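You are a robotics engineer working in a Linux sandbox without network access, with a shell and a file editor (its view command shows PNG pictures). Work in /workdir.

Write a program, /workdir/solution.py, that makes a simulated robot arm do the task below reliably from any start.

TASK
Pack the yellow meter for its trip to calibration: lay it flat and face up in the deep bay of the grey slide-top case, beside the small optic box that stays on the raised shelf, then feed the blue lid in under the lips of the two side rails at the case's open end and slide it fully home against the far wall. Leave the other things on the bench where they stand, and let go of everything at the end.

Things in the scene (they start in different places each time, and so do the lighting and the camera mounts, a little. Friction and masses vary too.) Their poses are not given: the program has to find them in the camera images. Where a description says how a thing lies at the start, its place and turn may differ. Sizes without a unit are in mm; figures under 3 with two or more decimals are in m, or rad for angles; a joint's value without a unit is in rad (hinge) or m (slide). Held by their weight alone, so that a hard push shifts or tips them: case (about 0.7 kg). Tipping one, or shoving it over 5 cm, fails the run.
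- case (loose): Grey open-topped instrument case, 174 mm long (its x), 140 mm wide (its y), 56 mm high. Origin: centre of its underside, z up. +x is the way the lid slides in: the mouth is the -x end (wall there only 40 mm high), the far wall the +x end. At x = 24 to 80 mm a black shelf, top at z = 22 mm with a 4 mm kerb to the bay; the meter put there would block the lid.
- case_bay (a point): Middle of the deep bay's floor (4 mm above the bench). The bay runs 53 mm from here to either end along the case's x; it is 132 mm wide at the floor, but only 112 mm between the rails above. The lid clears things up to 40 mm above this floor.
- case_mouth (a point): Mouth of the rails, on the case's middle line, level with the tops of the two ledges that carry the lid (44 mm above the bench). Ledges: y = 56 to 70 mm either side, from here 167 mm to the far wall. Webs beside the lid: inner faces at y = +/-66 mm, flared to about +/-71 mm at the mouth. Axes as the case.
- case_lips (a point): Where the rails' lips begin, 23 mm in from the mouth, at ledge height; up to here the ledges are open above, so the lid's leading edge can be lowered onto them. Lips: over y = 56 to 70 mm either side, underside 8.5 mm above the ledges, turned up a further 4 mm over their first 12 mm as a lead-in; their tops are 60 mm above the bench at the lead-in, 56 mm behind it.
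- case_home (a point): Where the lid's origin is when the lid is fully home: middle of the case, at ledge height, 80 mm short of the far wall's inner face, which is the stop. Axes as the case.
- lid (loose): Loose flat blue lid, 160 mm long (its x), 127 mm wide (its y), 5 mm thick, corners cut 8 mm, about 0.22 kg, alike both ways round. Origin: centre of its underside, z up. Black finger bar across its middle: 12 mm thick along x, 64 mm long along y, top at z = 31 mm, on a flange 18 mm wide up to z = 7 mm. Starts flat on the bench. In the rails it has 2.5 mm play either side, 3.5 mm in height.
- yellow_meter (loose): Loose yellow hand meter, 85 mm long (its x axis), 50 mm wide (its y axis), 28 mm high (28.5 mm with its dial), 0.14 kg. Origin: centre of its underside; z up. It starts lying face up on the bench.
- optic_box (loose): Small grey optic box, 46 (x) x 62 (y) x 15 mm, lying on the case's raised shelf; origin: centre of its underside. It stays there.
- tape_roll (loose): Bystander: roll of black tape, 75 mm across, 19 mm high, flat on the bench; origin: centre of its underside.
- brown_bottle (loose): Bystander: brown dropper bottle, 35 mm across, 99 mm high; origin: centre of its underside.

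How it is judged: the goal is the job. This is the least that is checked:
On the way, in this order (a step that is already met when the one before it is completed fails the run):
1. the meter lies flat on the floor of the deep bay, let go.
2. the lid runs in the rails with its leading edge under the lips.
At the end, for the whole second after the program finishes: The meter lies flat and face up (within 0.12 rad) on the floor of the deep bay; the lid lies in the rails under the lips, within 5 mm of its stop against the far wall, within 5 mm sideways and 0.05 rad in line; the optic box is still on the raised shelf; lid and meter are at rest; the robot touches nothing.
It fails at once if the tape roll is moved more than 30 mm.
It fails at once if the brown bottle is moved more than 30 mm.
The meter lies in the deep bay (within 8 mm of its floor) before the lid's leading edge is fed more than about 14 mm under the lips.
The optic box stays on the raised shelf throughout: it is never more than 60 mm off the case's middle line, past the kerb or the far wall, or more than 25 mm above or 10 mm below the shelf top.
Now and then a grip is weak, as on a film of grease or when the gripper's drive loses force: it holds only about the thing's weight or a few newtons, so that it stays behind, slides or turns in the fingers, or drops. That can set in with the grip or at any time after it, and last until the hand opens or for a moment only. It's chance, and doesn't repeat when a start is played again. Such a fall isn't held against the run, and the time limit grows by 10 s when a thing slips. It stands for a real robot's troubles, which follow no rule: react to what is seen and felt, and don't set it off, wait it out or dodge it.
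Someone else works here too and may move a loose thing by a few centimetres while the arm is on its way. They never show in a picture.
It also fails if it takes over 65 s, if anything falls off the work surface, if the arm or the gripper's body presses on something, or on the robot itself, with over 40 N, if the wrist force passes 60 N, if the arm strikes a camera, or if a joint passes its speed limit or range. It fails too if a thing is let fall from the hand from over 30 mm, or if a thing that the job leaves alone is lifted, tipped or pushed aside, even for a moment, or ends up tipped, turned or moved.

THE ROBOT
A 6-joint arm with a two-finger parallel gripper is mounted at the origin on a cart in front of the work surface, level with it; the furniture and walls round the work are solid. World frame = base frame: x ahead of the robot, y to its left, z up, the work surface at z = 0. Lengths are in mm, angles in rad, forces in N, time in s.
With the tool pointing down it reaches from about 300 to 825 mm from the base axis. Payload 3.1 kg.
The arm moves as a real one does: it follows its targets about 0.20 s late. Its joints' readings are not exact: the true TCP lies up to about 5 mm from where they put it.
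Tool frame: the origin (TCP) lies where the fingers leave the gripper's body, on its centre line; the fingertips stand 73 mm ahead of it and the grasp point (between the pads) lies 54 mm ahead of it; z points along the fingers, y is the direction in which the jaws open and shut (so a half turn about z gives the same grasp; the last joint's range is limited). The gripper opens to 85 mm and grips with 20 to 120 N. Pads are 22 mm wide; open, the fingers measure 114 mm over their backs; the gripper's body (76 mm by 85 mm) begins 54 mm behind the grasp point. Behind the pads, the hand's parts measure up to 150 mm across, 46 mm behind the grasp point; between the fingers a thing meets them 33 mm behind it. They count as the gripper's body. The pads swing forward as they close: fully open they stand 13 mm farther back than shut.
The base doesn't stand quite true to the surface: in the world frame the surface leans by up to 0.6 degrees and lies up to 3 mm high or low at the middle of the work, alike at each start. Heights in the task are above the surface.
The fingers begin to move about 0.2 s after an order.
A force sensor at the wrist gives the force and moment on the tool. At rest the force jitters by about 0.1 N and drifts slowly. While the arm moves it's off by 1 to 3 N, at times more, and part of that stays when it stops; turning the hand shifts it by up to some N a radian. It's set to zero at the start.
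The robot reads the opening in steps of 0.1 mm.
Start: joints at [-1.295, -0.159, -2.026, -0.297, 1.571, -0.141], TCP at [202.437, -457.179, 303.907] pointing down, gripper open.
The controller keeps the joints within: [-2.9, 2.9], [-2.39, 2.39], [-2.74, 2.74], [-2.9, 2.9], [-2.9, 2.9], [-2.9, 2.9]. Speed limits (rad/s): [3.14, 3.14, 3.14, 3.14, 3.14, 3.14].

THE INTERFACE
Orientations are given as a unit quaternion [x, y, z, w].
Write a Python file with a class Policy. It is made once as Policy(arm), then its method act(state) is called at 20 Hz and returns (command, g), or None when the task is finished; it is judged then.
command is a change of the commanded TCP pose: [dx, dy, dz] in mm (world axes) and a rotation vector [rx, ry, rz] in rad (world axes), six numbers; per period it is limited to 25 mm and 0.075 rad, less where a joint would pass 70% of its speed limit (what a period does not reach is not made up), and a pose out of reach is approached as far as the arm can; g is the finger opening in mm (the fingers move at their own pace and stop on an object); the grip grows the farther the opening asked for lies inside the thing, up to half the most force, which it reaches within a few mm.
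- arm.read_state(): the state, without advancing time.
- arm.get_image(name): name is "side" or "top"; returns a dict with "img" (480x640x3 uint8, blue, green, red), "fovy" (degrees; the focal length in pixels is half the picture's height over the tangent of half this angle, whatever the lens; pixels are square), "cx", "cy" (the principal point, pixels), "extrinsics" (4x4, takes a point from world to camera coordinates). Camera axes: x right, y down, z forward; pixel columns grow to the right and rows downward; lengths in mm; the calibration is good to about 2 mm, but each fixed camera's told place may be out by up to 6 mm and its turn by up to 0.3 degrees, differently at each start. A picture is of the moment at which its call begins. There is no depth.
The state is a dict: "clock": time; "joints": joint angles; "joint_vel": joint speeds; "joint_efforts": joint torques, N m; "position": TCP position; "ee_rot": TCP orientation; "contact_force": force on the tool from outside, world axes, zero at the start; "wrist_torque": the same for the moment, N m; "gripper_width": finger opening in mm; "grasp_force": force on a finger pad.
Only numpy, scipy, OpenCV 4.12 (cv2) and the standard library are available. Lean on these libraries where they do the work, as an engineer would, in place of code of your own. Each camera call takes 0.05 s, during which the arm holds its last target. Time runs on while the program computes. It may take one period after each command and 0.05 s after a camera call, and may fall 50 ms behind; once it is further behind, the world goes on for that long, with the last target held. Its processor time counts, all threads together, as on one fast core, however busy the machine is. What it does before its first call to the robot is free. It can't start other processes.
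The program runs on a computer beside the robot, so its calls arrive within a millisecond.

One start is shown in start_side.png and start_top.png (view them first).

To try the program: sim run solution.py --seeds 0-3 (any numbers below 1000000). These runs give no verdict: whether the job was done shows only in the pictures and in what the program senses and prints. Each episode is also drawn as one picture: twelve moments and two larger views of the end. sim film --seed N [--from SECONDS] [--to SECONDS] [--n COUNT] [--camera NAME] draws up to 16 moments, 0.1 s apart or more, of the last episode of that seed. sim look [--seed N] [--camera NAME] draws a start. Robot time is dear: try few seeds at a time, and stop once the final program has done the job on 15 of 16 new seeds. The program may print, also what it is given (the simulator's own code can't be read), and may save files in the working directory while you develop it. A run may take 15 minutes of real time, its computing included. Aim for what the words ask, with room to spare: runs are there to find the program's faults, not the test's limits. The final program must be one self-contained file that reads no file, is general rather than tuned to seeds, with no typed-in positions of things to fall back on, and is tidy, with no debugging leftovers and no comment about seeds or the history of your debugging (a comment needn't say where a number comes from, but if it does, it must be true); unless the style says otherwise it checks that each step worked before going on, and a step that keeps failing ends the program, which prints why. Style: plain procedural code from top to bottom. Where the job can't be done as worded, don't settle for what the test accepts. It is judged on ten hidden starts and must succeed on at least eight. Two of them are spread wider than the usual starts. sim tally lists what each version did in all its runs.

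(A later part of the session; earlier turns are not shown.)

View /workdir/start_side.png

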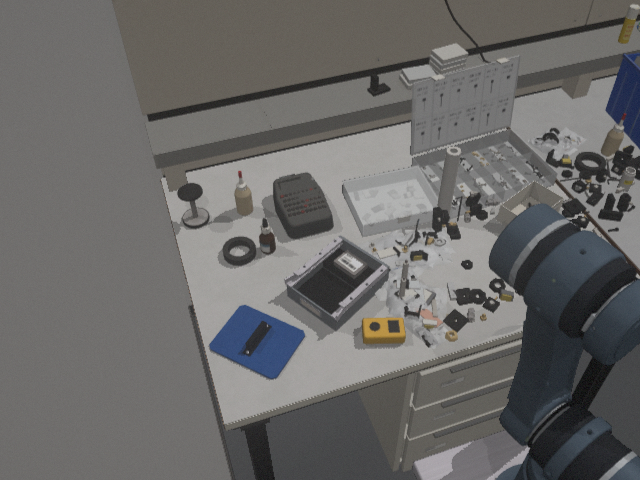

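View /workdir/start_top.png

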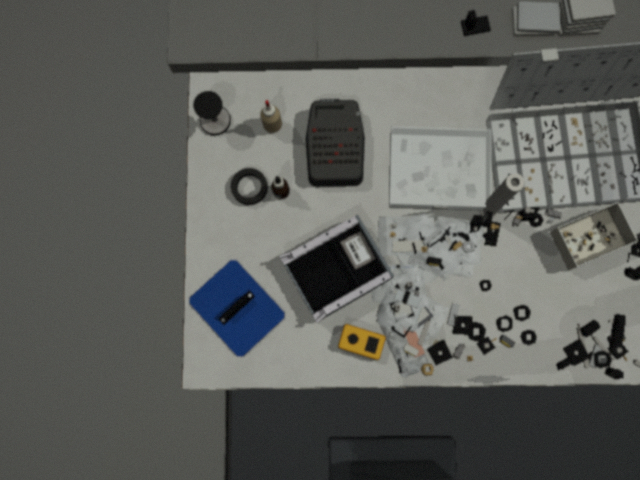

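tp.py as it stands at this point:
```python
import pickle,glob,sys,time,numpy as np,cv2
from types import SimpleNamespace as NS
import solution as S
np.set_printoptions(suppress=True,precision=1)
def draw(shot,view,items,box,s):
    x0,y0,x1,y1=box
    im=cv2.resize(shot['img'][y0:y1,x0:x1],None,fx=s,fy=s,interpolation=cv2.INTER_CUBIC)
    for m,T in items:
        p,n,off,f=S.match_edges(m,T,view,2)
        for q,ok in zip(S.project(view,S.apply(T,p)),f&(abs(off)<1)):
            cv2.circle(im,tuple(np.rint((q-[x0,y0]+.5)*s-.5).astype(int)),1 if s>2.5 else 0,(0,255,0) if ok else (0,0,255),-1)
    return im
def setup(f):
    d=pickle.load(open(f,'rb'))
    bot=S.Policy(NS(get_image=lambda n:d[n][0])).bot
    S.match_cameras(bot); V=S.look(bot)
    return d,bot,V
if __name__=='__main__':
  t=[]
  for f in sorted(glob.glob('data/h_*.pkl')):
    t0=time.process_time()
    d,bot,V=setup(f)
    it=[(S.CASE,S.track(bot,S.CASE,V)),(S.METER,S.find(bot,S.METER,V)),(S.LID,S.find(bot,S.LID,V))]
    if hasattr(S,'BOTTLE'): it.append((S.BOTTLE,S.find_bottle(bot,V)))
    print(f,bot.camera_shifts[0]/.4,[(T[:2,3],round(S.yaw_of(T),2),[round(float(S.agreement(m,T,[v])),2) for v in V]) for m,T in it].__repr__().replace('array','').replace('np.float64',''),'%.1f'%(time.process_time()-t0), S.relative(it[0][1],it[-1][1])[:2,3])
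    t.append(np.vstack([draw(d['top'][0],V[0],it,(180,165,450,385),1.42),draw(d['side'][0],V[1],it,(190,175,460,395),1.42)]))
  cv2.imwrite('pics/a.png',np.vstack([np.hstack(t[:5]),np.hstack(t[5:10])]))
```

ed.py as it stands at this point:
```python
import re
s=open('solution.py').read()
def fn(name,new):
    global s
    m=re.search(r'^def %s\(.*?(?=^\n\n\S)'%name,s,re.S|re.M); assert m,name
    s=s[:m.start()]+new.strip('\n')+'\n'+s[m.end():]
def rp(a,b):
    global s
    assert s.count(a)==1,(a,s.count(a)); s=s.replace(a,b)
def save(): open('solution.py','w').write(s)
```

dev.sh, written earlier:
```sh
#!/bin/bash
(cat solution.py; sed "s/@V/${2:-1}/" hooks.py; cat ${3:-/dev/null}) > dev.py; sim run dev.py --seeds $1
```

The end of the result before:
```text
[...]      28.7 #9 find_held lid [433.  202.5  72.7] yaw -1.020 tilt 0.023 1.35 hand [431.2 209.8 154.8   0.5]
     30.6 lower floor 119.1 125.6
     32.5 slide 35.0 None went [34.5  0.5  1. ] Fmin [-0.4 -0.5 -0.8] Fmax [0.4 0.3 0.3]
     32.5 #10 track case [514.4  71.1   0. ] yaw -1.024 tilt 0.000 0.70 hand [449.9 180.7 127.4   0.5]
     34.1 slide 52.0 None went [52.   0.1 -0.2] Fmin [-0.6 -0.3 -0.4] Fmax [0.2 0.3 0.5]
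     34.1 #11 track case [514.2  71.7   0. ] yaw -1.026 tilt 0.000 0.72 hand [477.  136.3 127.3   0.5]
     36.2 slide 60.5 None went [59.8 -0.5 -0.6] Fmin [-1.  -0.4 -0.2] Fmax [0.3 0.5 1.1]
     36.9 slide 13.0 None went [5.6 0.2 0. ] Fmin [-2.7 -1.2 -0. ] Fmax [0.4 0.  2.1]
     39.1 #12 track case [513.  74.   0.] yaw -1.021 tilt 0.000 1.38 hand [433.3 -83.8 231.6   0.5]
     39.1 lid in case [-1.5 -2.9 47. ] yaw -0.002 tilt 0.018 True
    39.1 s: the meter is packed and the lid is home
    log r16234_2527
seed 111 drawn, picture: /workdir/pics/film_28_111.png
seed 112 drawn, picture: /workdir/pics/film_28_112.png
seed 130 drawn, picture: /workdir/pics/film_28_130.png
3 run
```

```bash
cd /workdir; cat > tc.py <<'E'
from tp import *
log,shots=pickle.load(open('data/r16234_2527.pkl','rb'))
C=shots[7]['poses']['case'];t=[]
for i in (8,11,12):
    s=shots[i];V=[S.make_view(a,b) for a,b in zip(s['s'],s['sh'])]
    print(i,[round(float(S.agreement(S.CASE,C@S.pose(x),V)),2) for x in range(-8,13,2)])
    t.append(np.vstack([draw(s['s'][0],V[0],[(S.CASE,C)],(280,235,440,365),4),draw(s['s'][1],V[1],[(S.CASE,C)],(290,215,450,345),4)]))
cv2.imwrite('pics/a.png',np.hstack(t))
E
python3 tc.py
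```

View /workdir/pics/a.png

View /workdir/pics/film_28_112.png

```text
8 [0.48, 0.48, 0.49, 0.66, 0.64, 0.54, 0.66, 0.75, 0.58, 0.59, 0.48]
11 [0.53, 0.52, 0.52, 0.64, 0.66, 0.58, 0.69, 0.71, 0.51, 0.52, 0.51]
12 [0.94, 1.03, 1.0, 0.91, 1.09, 1.49, 1.2, 1.05, 1.09, 0.98, 0.95]
```

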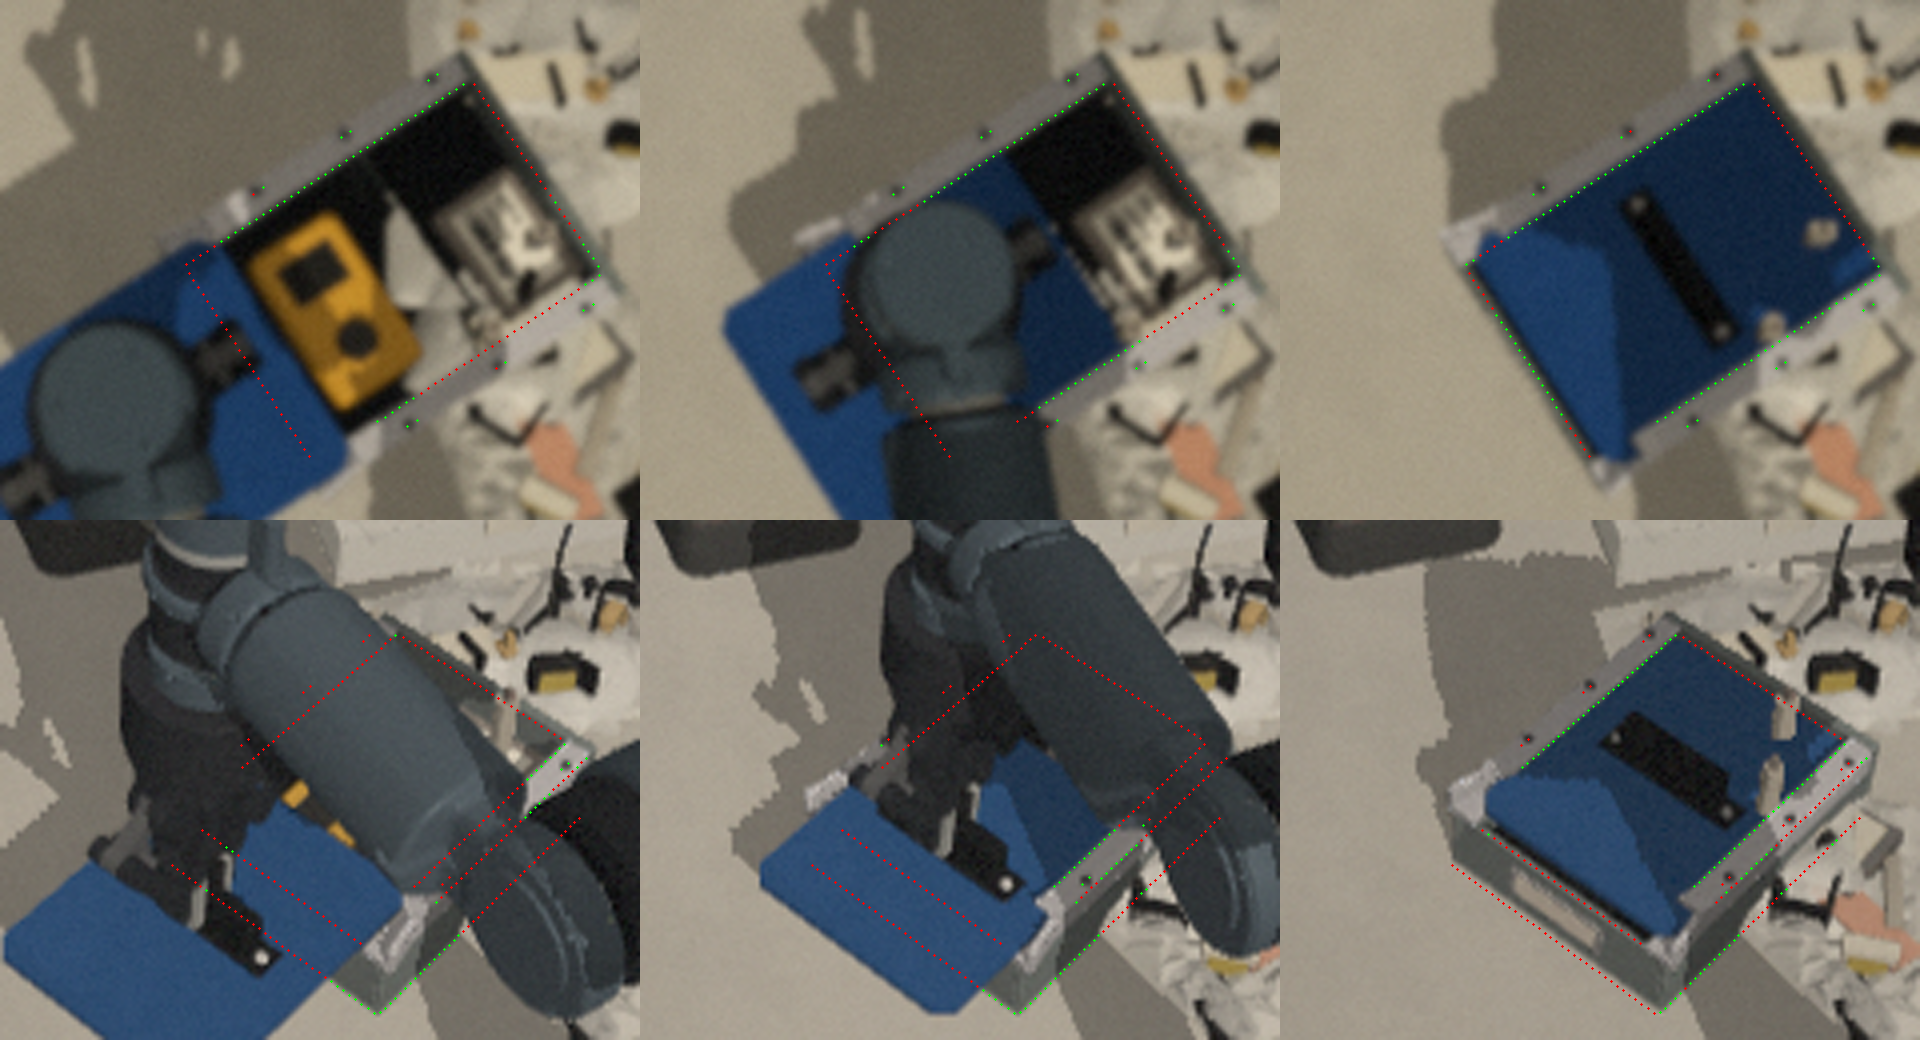

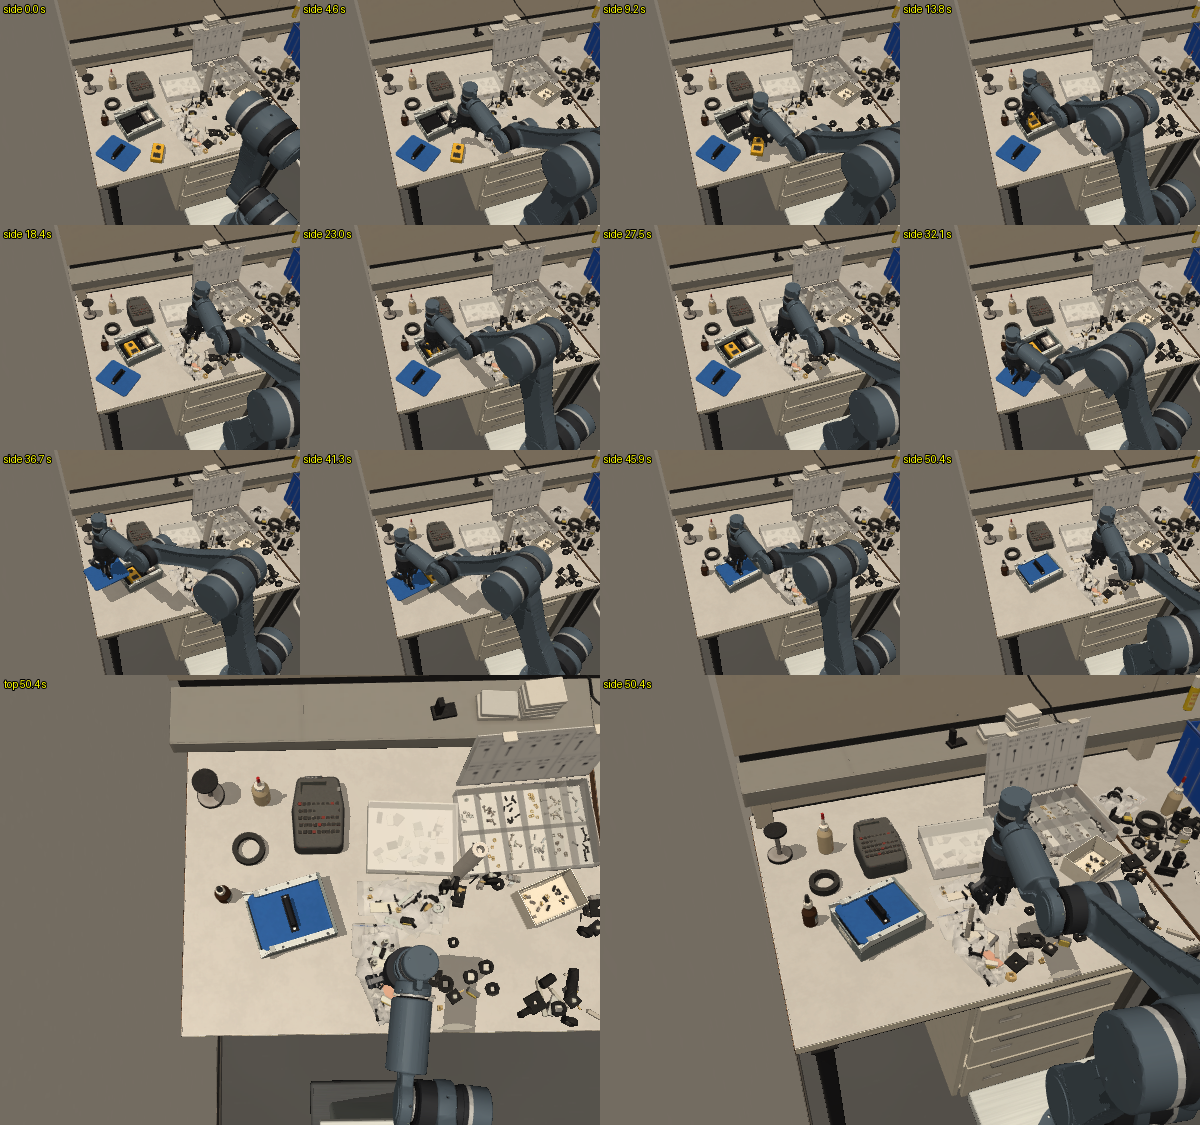

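```bash
cd /workdir; cat > e6.py <<'E'
from ed import *
rp("((80, 54, 56), (80, -54, 56))]","((80, 54, 56), (80, -54, 56)), ((87, 54, 56), (87, -54, 56))]")
rp("        for screw in (-35, 15, 65):\n","        for screw in (-35, 15, 65) * 2:    # counted twice: they alone fix the case lengthwise beyond doubt\n")
rp("FLAT * [0.1, 0.1, 1, 1, 1, 0.05])","FLAT * [0.1, 0.1, 1, 1, 1, 0.05], (2, 2, 1.5))")
save()
E
python3 e6.py; cat > tr.py <<'E'
from tp import *
for f in sorted(glob.glob('data/r*.pkl')):
    log,shots=pickle.load(open(f,'rb'))
    bot=S.Policy(None).bot; bot.poses=dict(shots[2]['poses']); C0=bot.poses['case']; o=[];sh=[]
    for s in shots[1:]:
        V=[S.make_view(a,b) for a,b in zip(s['s'],s['sh'])]
        last=bot.poses['case']
        T=S.track(bot,S.CASE,V); r=S.relative(C0,T); o.append('%.1f,%.1f(%.1f)'%(r[0,3],r[1,3],S.agreement(S.CASE,T,V)))
        e=0
        for d in (S.pose(-10),S.pose(-20),S.pose(20,15,0,.1),S.pose(0,-30,0,-.2)):
            bot.poses['case']=T@d; e=max(e,np.linalg.norm((S.track(bot,S.CASE,V)-T)[:2,3]))
        sh.append(round(float(e),1)); bot.poses['case']=T
    print(f[5:],' '.join(o),'\n     moved-case error',sh)
E
OMP_NUM_THREADS=1 python3 tr.py; OMP_NUM_THREADS=1 python3 tp.py | cut -c1-100; python3 -c "
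from tp import *
d,bot,V=setup('data/h_101.pkl')
im=[cv2.convertScaleAbs(d[k][0]['img'],alpha=1.5) for k in('top','side')]
for v,i in zip(V,im):
  for y,c in((450,(0,255,0)),(500,(0,255,255)),(550,(0,0,255))):
    for x in range(350,950,25): cv2.circle(i,tuple(S.project(v,np.array([x,y,0.])).round().astype(int)),1,c,-1)
cv2.imwrite('pics/a.png',cv2.resize(np.hstack(im),None,fx=1.5,fy=1.5))"
```

View /workdir/pics/a.png

```text
r15177_1167.pkl 0.1,0.0(1.8) 0.1,0.0(1.8) 0.1,0.0(1.7) 0.1,0.1(1.7) -0.0,-0.1(1.1) 0.1,-0.0(1.8) 0.1,-0.0(1.8) 0.1,0.1(1.4) 0.3,0.2(0.9) 0.3,0.3(0.9) 0.3,0.3(1.0) 0.1,0.1(0.8) 5.7,0.1(1.7) 
     moved-case error [0.0, 0.0, 0.0, 0.0, 0.0, 0.0, 0.0, 0.0, 0.0, 0.0, 0.0, 53.2, 0.0]
r15216_1166.pkl 0.0,0.0(1.6) 0.1,0.1(1.4) 0.0,0.1(1.4) 0.0,0.0(1.4) 0.0,-0.1(0.9) 0.0,0.1(1.6) 0.0,0.0(1.6) 0.1,0.1(1.3) 0.0,0.1(1.6) 0.1,0.2(1.3) 0.1,-0.1(0.8) 0.1,-0.0(0.8) 0.1,-0.1(0.8) 0.1,-0.1(0.8) 0.0,0.0(1.6) 0.1,0.1(1.2) 0.1,-0.2(0.9) 0.1,-0.0(0.8) 0.1,-0.2(0.8) 
     moved-case error [0.0, 0.0, 0.0, 0.0, 0.0, 0.0, 0.0, 0.0, 0.0, 0.0, 0.0, 0.0, 0.0, 0.0, 0.0, 0.0, 0.0, 0.0, 21.8]
r15226_1166.pkl 0.0,0.0(1.6) 0.1,0.1(1.4) 0.0,0.1(1.4) 0.0,0.0(1.4) 0.0,-0.1(0.9) 0.0,0.1(1.6) 0.0,0.0(1.6) 0.1,0.1(1.3) 0.0,0.1(1.6) 0.1,0.2(1.3) 0.1,-0.1(0.8) 0.1,-0.0(0.8) 0.1,-0.1(0.8) 0.1,-0.1(0.8) 0.0,0.0(1.6) 0.1,0.1(1.2) 0.1,-0.2(0.9) 0.1,-0.0(0.8) 0.1,-0.2(0.8) 0.1,-0.2(0.6) 5.0,-0.3(1.4) 
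     moved-case error [0.0, 0.0, 0.0, 0.0, 0.0, 0.0, 0.0, 0.0, 0.0, 0.0, 0.0, 0.0, 0.0, 0.0, 0.0, 0.0, 0.0, 0.0, 21.8, 29.0, 0.0]
r15448_1261.pkl -0.1,0.0(1.7) -0.1,0.0(1.7) -0.1,0.0(1.7) -0.0,0.1(1.1) -0.1,-0.0(1.8) -0.1,-0.0(1.7) -0.1,0.1(1.4) 0.0,-0.3(1.0) -0.4,-0.0(1.4) 0.0,-0.3(1.1) -0.0,-0.3(1.1) -0.1,-0.0(1.8) -0.2,0.0(1.4) 
     moved-case error [0.0, 0.0, 0.0, 0.0, 0.0, 0.0, 0.0, 0.0, 0.0, 0.0, 0.0, 0.0, 0.0]
r15501_1284.pkl -0.0,0.0(1.8) -0.0,-0.0(1.7) -0.0,-0.0(1.7) 0.0,-0.0(1.8) 0.0,-0.0(1.8) -0.0,-0.0(1.5) -0.2,-0.1(1.2) -0.2,-0.1(1.2) -0.2,-0.1(1.1) -0.2,-0.1(1.0) 2.2,-0.1(1.6) 
     moved-case error [0.0, 0.0, 0.0, 0.0, 0.0, 0.0, 0.0, 0.0, 0.0, 0.0, 0.0]
r15671_1362.pkl -0.1,0.0(1.7) -0.1,-0.0(1.7) -0.1,-0.0(1.7) -0.0,0.0(1.1) -0.1,-0.1(1.7) -0.1,-0.1(1.8) -0.1,0.0(1.4) 0.0,-0.4(1.1) -0.4,-0.0(1.4) 0.0,-0.3(1.1) 0.1,-0.3(1.1) -0.1,-0.2(1.0) 0.1,0.1(0.8) 1.7,-0.0(1.6) 
     moved-case error [0.0, 0.0, 0.0, 0.0, 0.0, 0.0, 0.0, 0.0, 0.0, 0.0, 0.0, 0.0, 0.0, 0.0]
r15726_1386.pkl -0.0,0.0(1.7) -0.0,-0.0(1.7) -0.1,-0.1(1.2) -0.0,-0.0(1.7) -0.0,-0.0(1.7) 0.1,0.1(1.3) -0.1,0.2(1.0) -0.1,0.2(1.0) -0.1,0.1(1.0) -0.3,-0.0(0.9) 2.5,-0.1(1.6) 
     moved-case error [0.0, 0.0, 0.0, 0.0, 0.0, 0.0, 0.0, 0.0, 0.0, 60.5, 0.0]
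r16234_2527.pkl -0.1,0.0(1.3) -0.5,0.1(1.0) -0.7,0.2(1.1) -0.4,0.2(1.1) -0.0,0.1(1.3) -0.1,0.1(1.3) -0.7,0.1(1.1) -1.0,0.2(0.8) -0.9,0.2(0.9) -1.0,0.3(0.8) -1.3,0.5(0.8) 2.3,0.6(1.5) 
     moved-case error [0.0, 0.0, 0.0, 0.0, 0.0, 0.0, 0.0, 0.0, 0.0, 0.0, 56.4, 0.1]
r16238_2525.pkl -0.0,-0.0(1.8) 0.0,0.0(1.8) 0.0,-0.0(1.8) 0.0,-0.0(1.8) 0.0,0.0(1.2) 0.0,-0.0(1.8) 0.0,-0.0(1.8) -0.0,0.1(1.3) -0.1,0.2(0.9) -0.1,0.3(0.9) -0.2,0.2(0.8) 2.5,-0.0(1.6) 
     moved-case error [0.0, 0.0, 0.0, 0.0, 0.0, 0.0, 0.0, 0.0, 0.0, 0.0, 51.0, 0.0]
r16250_2522.pkl 0.2,-0.0(1.8) 0.0,0.2(1.5) -0.0,0.3(1.5) 0.0,-0.1(1.2) 0.2,-0.0(1.8) 0.2,-0.1(1.8) -0.4,-6.4(1.8) -0.4,-6.3(1.3) -0.7,-6.4(1.3) -0.7,-6.4(1.2) -0.6,-6.3(1.0) -0.6,-6.4(0.9) 1.5,-6.5(1.5) 
     moved-case error [0.0, 0.0, 0.0, 0.0, 0.0, 0.0, 0.1, 0.0, 0.0, 0.0, 18.7, 26.4, 0.0]
Traceback (most recent call last):
  File "/workdir/tp.py", line 25, in <module>
    print(f,bot.camera_shifts[0]/.4,[(T[:2,3],round(S.yaw_of(T),2),[round(float(S.agreement(m,T,[v])),2) for v in V]) for m,T in it].__repr__().replace('array','').replace('np.float64',''),'%.1f'%(time.process_time()-t0), S.relative(it[0][1],it[-1][1])[:2,3])
                                      ~^^^^^^
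IndexError: too many indices for array: array is 1-dimensional, but 2 were indexed
```

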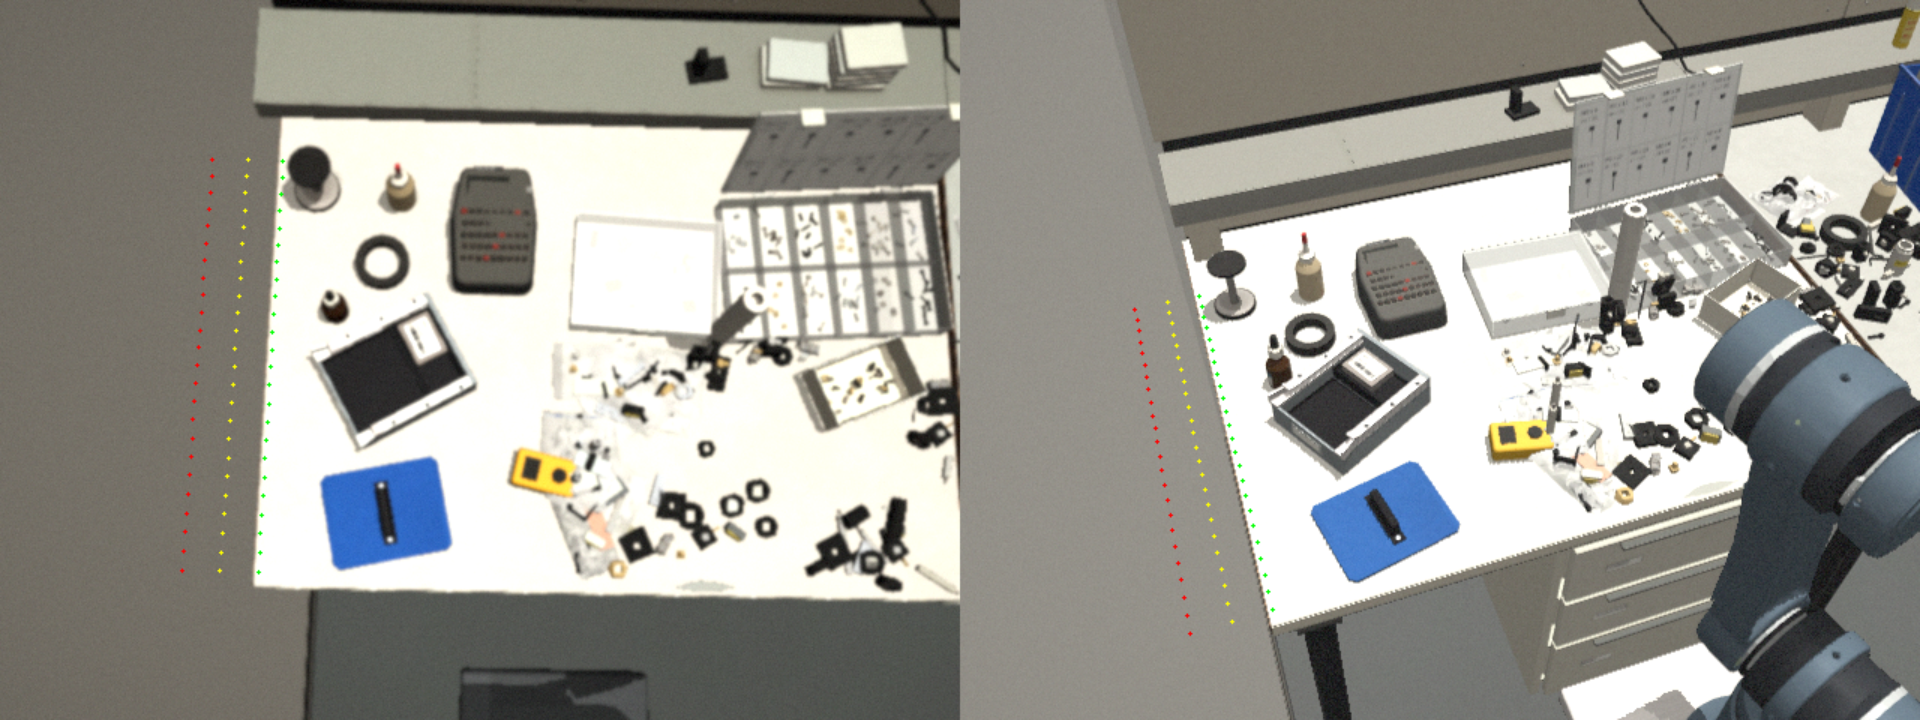

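```bash
cd /workdir; cat > tw.py <<'E'
from tp import *
for f in sorted(glob.glob('data/h_*.pkl'))[:6]:
  d,bot,V=setup(f);pl=[]
  for v,rng in zip(V,((190,260),(200,260))):
    g=cv2.GaussianBlur(v['grey'],(0,0),1);im=d['top' if v is V[0] else 'side'][0]['img'].astype(float)
    c=cv2.GaussianBlur(im[...,2]-im[...,0],(0,0),1.5)
    pts=[(rng[0]+np.argmax(-np.gradient(c[r,rng[0]:rng[1]])),r) for r in range(440,478,2)]
    l=cv2.fitLine(np.float32(pts),cv2.DIST_HUBER,0,.01,.01).ravel();u=l[2]+l[0]/l[1]*(460-l[3])
    ray=np.linalg.solve(v['matrix'][:,:3],[u,460,1]);pl.append((v['eye'],ray/ray[2]))
  (e1,r1),(e2,r2)=pl
  z=((e2[1]-r2[1]*e2[2])-(e1[1]-r1[1]*e1[2]))/(r1[1]-r2[1]);print(f,z,e1[1]+r1[1]*(z-e1[2]))
  C=bot.poses['case'];print('  trailing corner y',S.apply(C,S.LID_CORNERS+[-154,0,0])[:,1].max())
E
python3 tw.py; ./dev.sh 101
```

```text
data/h_101.pkl -626.7660832483884 465.87103188604067
  trailing corner y 510.0124192049281
data/h_110.pkl -626.2341530645253 462.78010695860326
  trailing corner y 333.97282185388565
data/h_111.pkl -666.6479669944748 470.10920439265794
  trailing corner y 305.06314015204066
data/h_112.pkl -615.8535073778198 468.5982097499518
  trailing corner y 466.12762772509444
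data/h_114.pkl -761.6448429778417 467.62297134039727
  trailing corner y 373.8791945800964
data/h_117.pkl -623.8503160705105 473.05818806722874
  trailing corner y 319.9146114241781
seed 101: stopped at 65.00 s: out of time (65.0 s, 3.52 s of it while the program computed)
  peaks (forces smoothed over 0.04 s; joint_speed as a share of its limit): {'wrist_N': 20.42, 'joint_speed': 0.38}
  printed:
      0.0 #1 track case [619.6 278.2   0. ] yaw -1.051 tilt 0.000 1.80 hand [ 202.3 -456.2  299.4   -1.2]
      0.0 #1 find meter [488.   72.8   0. ] yaw 1.347 tilt 0.000 1.29 hand [ 202.3 -456.2  299.4   -1.2]
      0.0 bottle (array([705.8, 364.3,  -0. ]), array([-32. , 117.6,  -0. ]))
      5.2 #2 track meter [488.3  72.4   0. ] yaw 1.340 tilt 0.000 0.96 hand [488.2  71.8 135.5   1.3]
      7.3 lower floor 80.2 None
      9.1 #3 find_held meter [493.9  71.   72.7] yaw 1.347 tilt 0.038 0.94 hand [487.6  72.8 153.    1.3]
      9.1 #3 track case [619.6 278.1   0. ] yaw -1.052 tilt 0.000 1.81 hand [487.6  72.8 153.    1.3]
     11.1 #4 track case [619.4 278.4   0. ] yaw -1.052 tilt 0.000 1.25 hand [604.6 303.9 154.5   0.5]
     11.1 #4 find_held meter [612.8 304.2  73.5] yaw 0.520 tilt 0.003 0.58 hand [604.6 303.9 154.5   0.5]
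     14.5 lower floor 79.8 83.0
     17.2 #5 track case [619.6 278.1   0. ] yaw -1.051 tilt 0.000 1.81 hand [433.7 -79.3 231.5   0.5]
     17.2 meter in case [-31.4  -1.5   4. ] yaw 1.573 tilt 0.000 1.80
     17.2 #6 track case [619.6 278.1   0. ] yaw -1.051 tilt 0.000 1.81 hand [433.7 -79.3 231.5   0.5]
     17.2 #6 find lid [430.7 285.4  -0. ] yaw 1.779 tilt 0.000 1.95 hand [433.7 -79.3 231.5   0.5]
     17.2 lid in case [-100.  -160.3    0. ] yaw 2.830 tilt 0.000 False
     17.2 bottle (array([705.8, 364.2,  -0. ]), array([-31.9, 117.6,  -0. ]))
     20.4 #7 track lid [430.6 285.4  -0. ] yaw 1.780 tilt 0.000 1.38 hand [429.8 285.6 139.3   0.2]
     23.1 lower floor 65.5 73.2
    26.7 s: the hand knocked against something
     31.4 lower floor 77.9 81.6
     33.9 #8 track case [619.6 278.1   0. ] yaw -1.051 tilt 0.000 1.82 hand [431.7 -78.1 230.5   0.2]
     33.9 #8 find lid [432.2 284.9  -0. ] yaw 1.785 tilt 0.000 1.94 hand [431.7 -78.1 230.5   0.2]
     33.9 lid in case [ -98.9 -159.4    0. ] yaw 2.836 tilt 0.000 False
     33.9 bottle (array([705.7, 364.2,  -0. ]), array([-31.9, 117.5,  -0. ]))
     36.4 #9 track lid [432.  284.9  -0. ] yaw 1.787 tilt 0.000 1.39 hand [431.9 285.  139.8   0.2]
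     39.1 lower floor 65.5 73.2
    42.8 s: the hand knocked against something
     47.4 lower floor 77.9 81.6
    48.8 s: the hand knocked against something
     50.2 #10 track case [619.6 278.1   0. ] yaw -1.052 tilt 0.000 1.82 hand [430.5 -78.1 229.    0.2]
     50.2 #10 find lid [433.3 284.2  -0. ] yaw 1.790 tilt 0.000 1.95 hand [430.5 -78.1 229.    0.2]
     50.2 lid in case [ -97.7 -158.7    0. ] yaw 2.842 tilt 0.000 False
     50.2 bottle (array([705.7, 364.2,  -0. ]), array([-32. , 117.5,  -0. ]))
     52.7 #11 track lid [433.2 284.1  -0. ] yaw 1.791 tilt 0.000 1.38 hand [433.2 284.5 140.1   0.2]
     55.4 lower floor 65.5 73.2
    59.1 s: the hand knocked against something
    log r16551_2659
     63.7 lower floor 77.9 81.6
seed 101 drawn, picture: /workdir/pics/film_29_101.png
1 run
```

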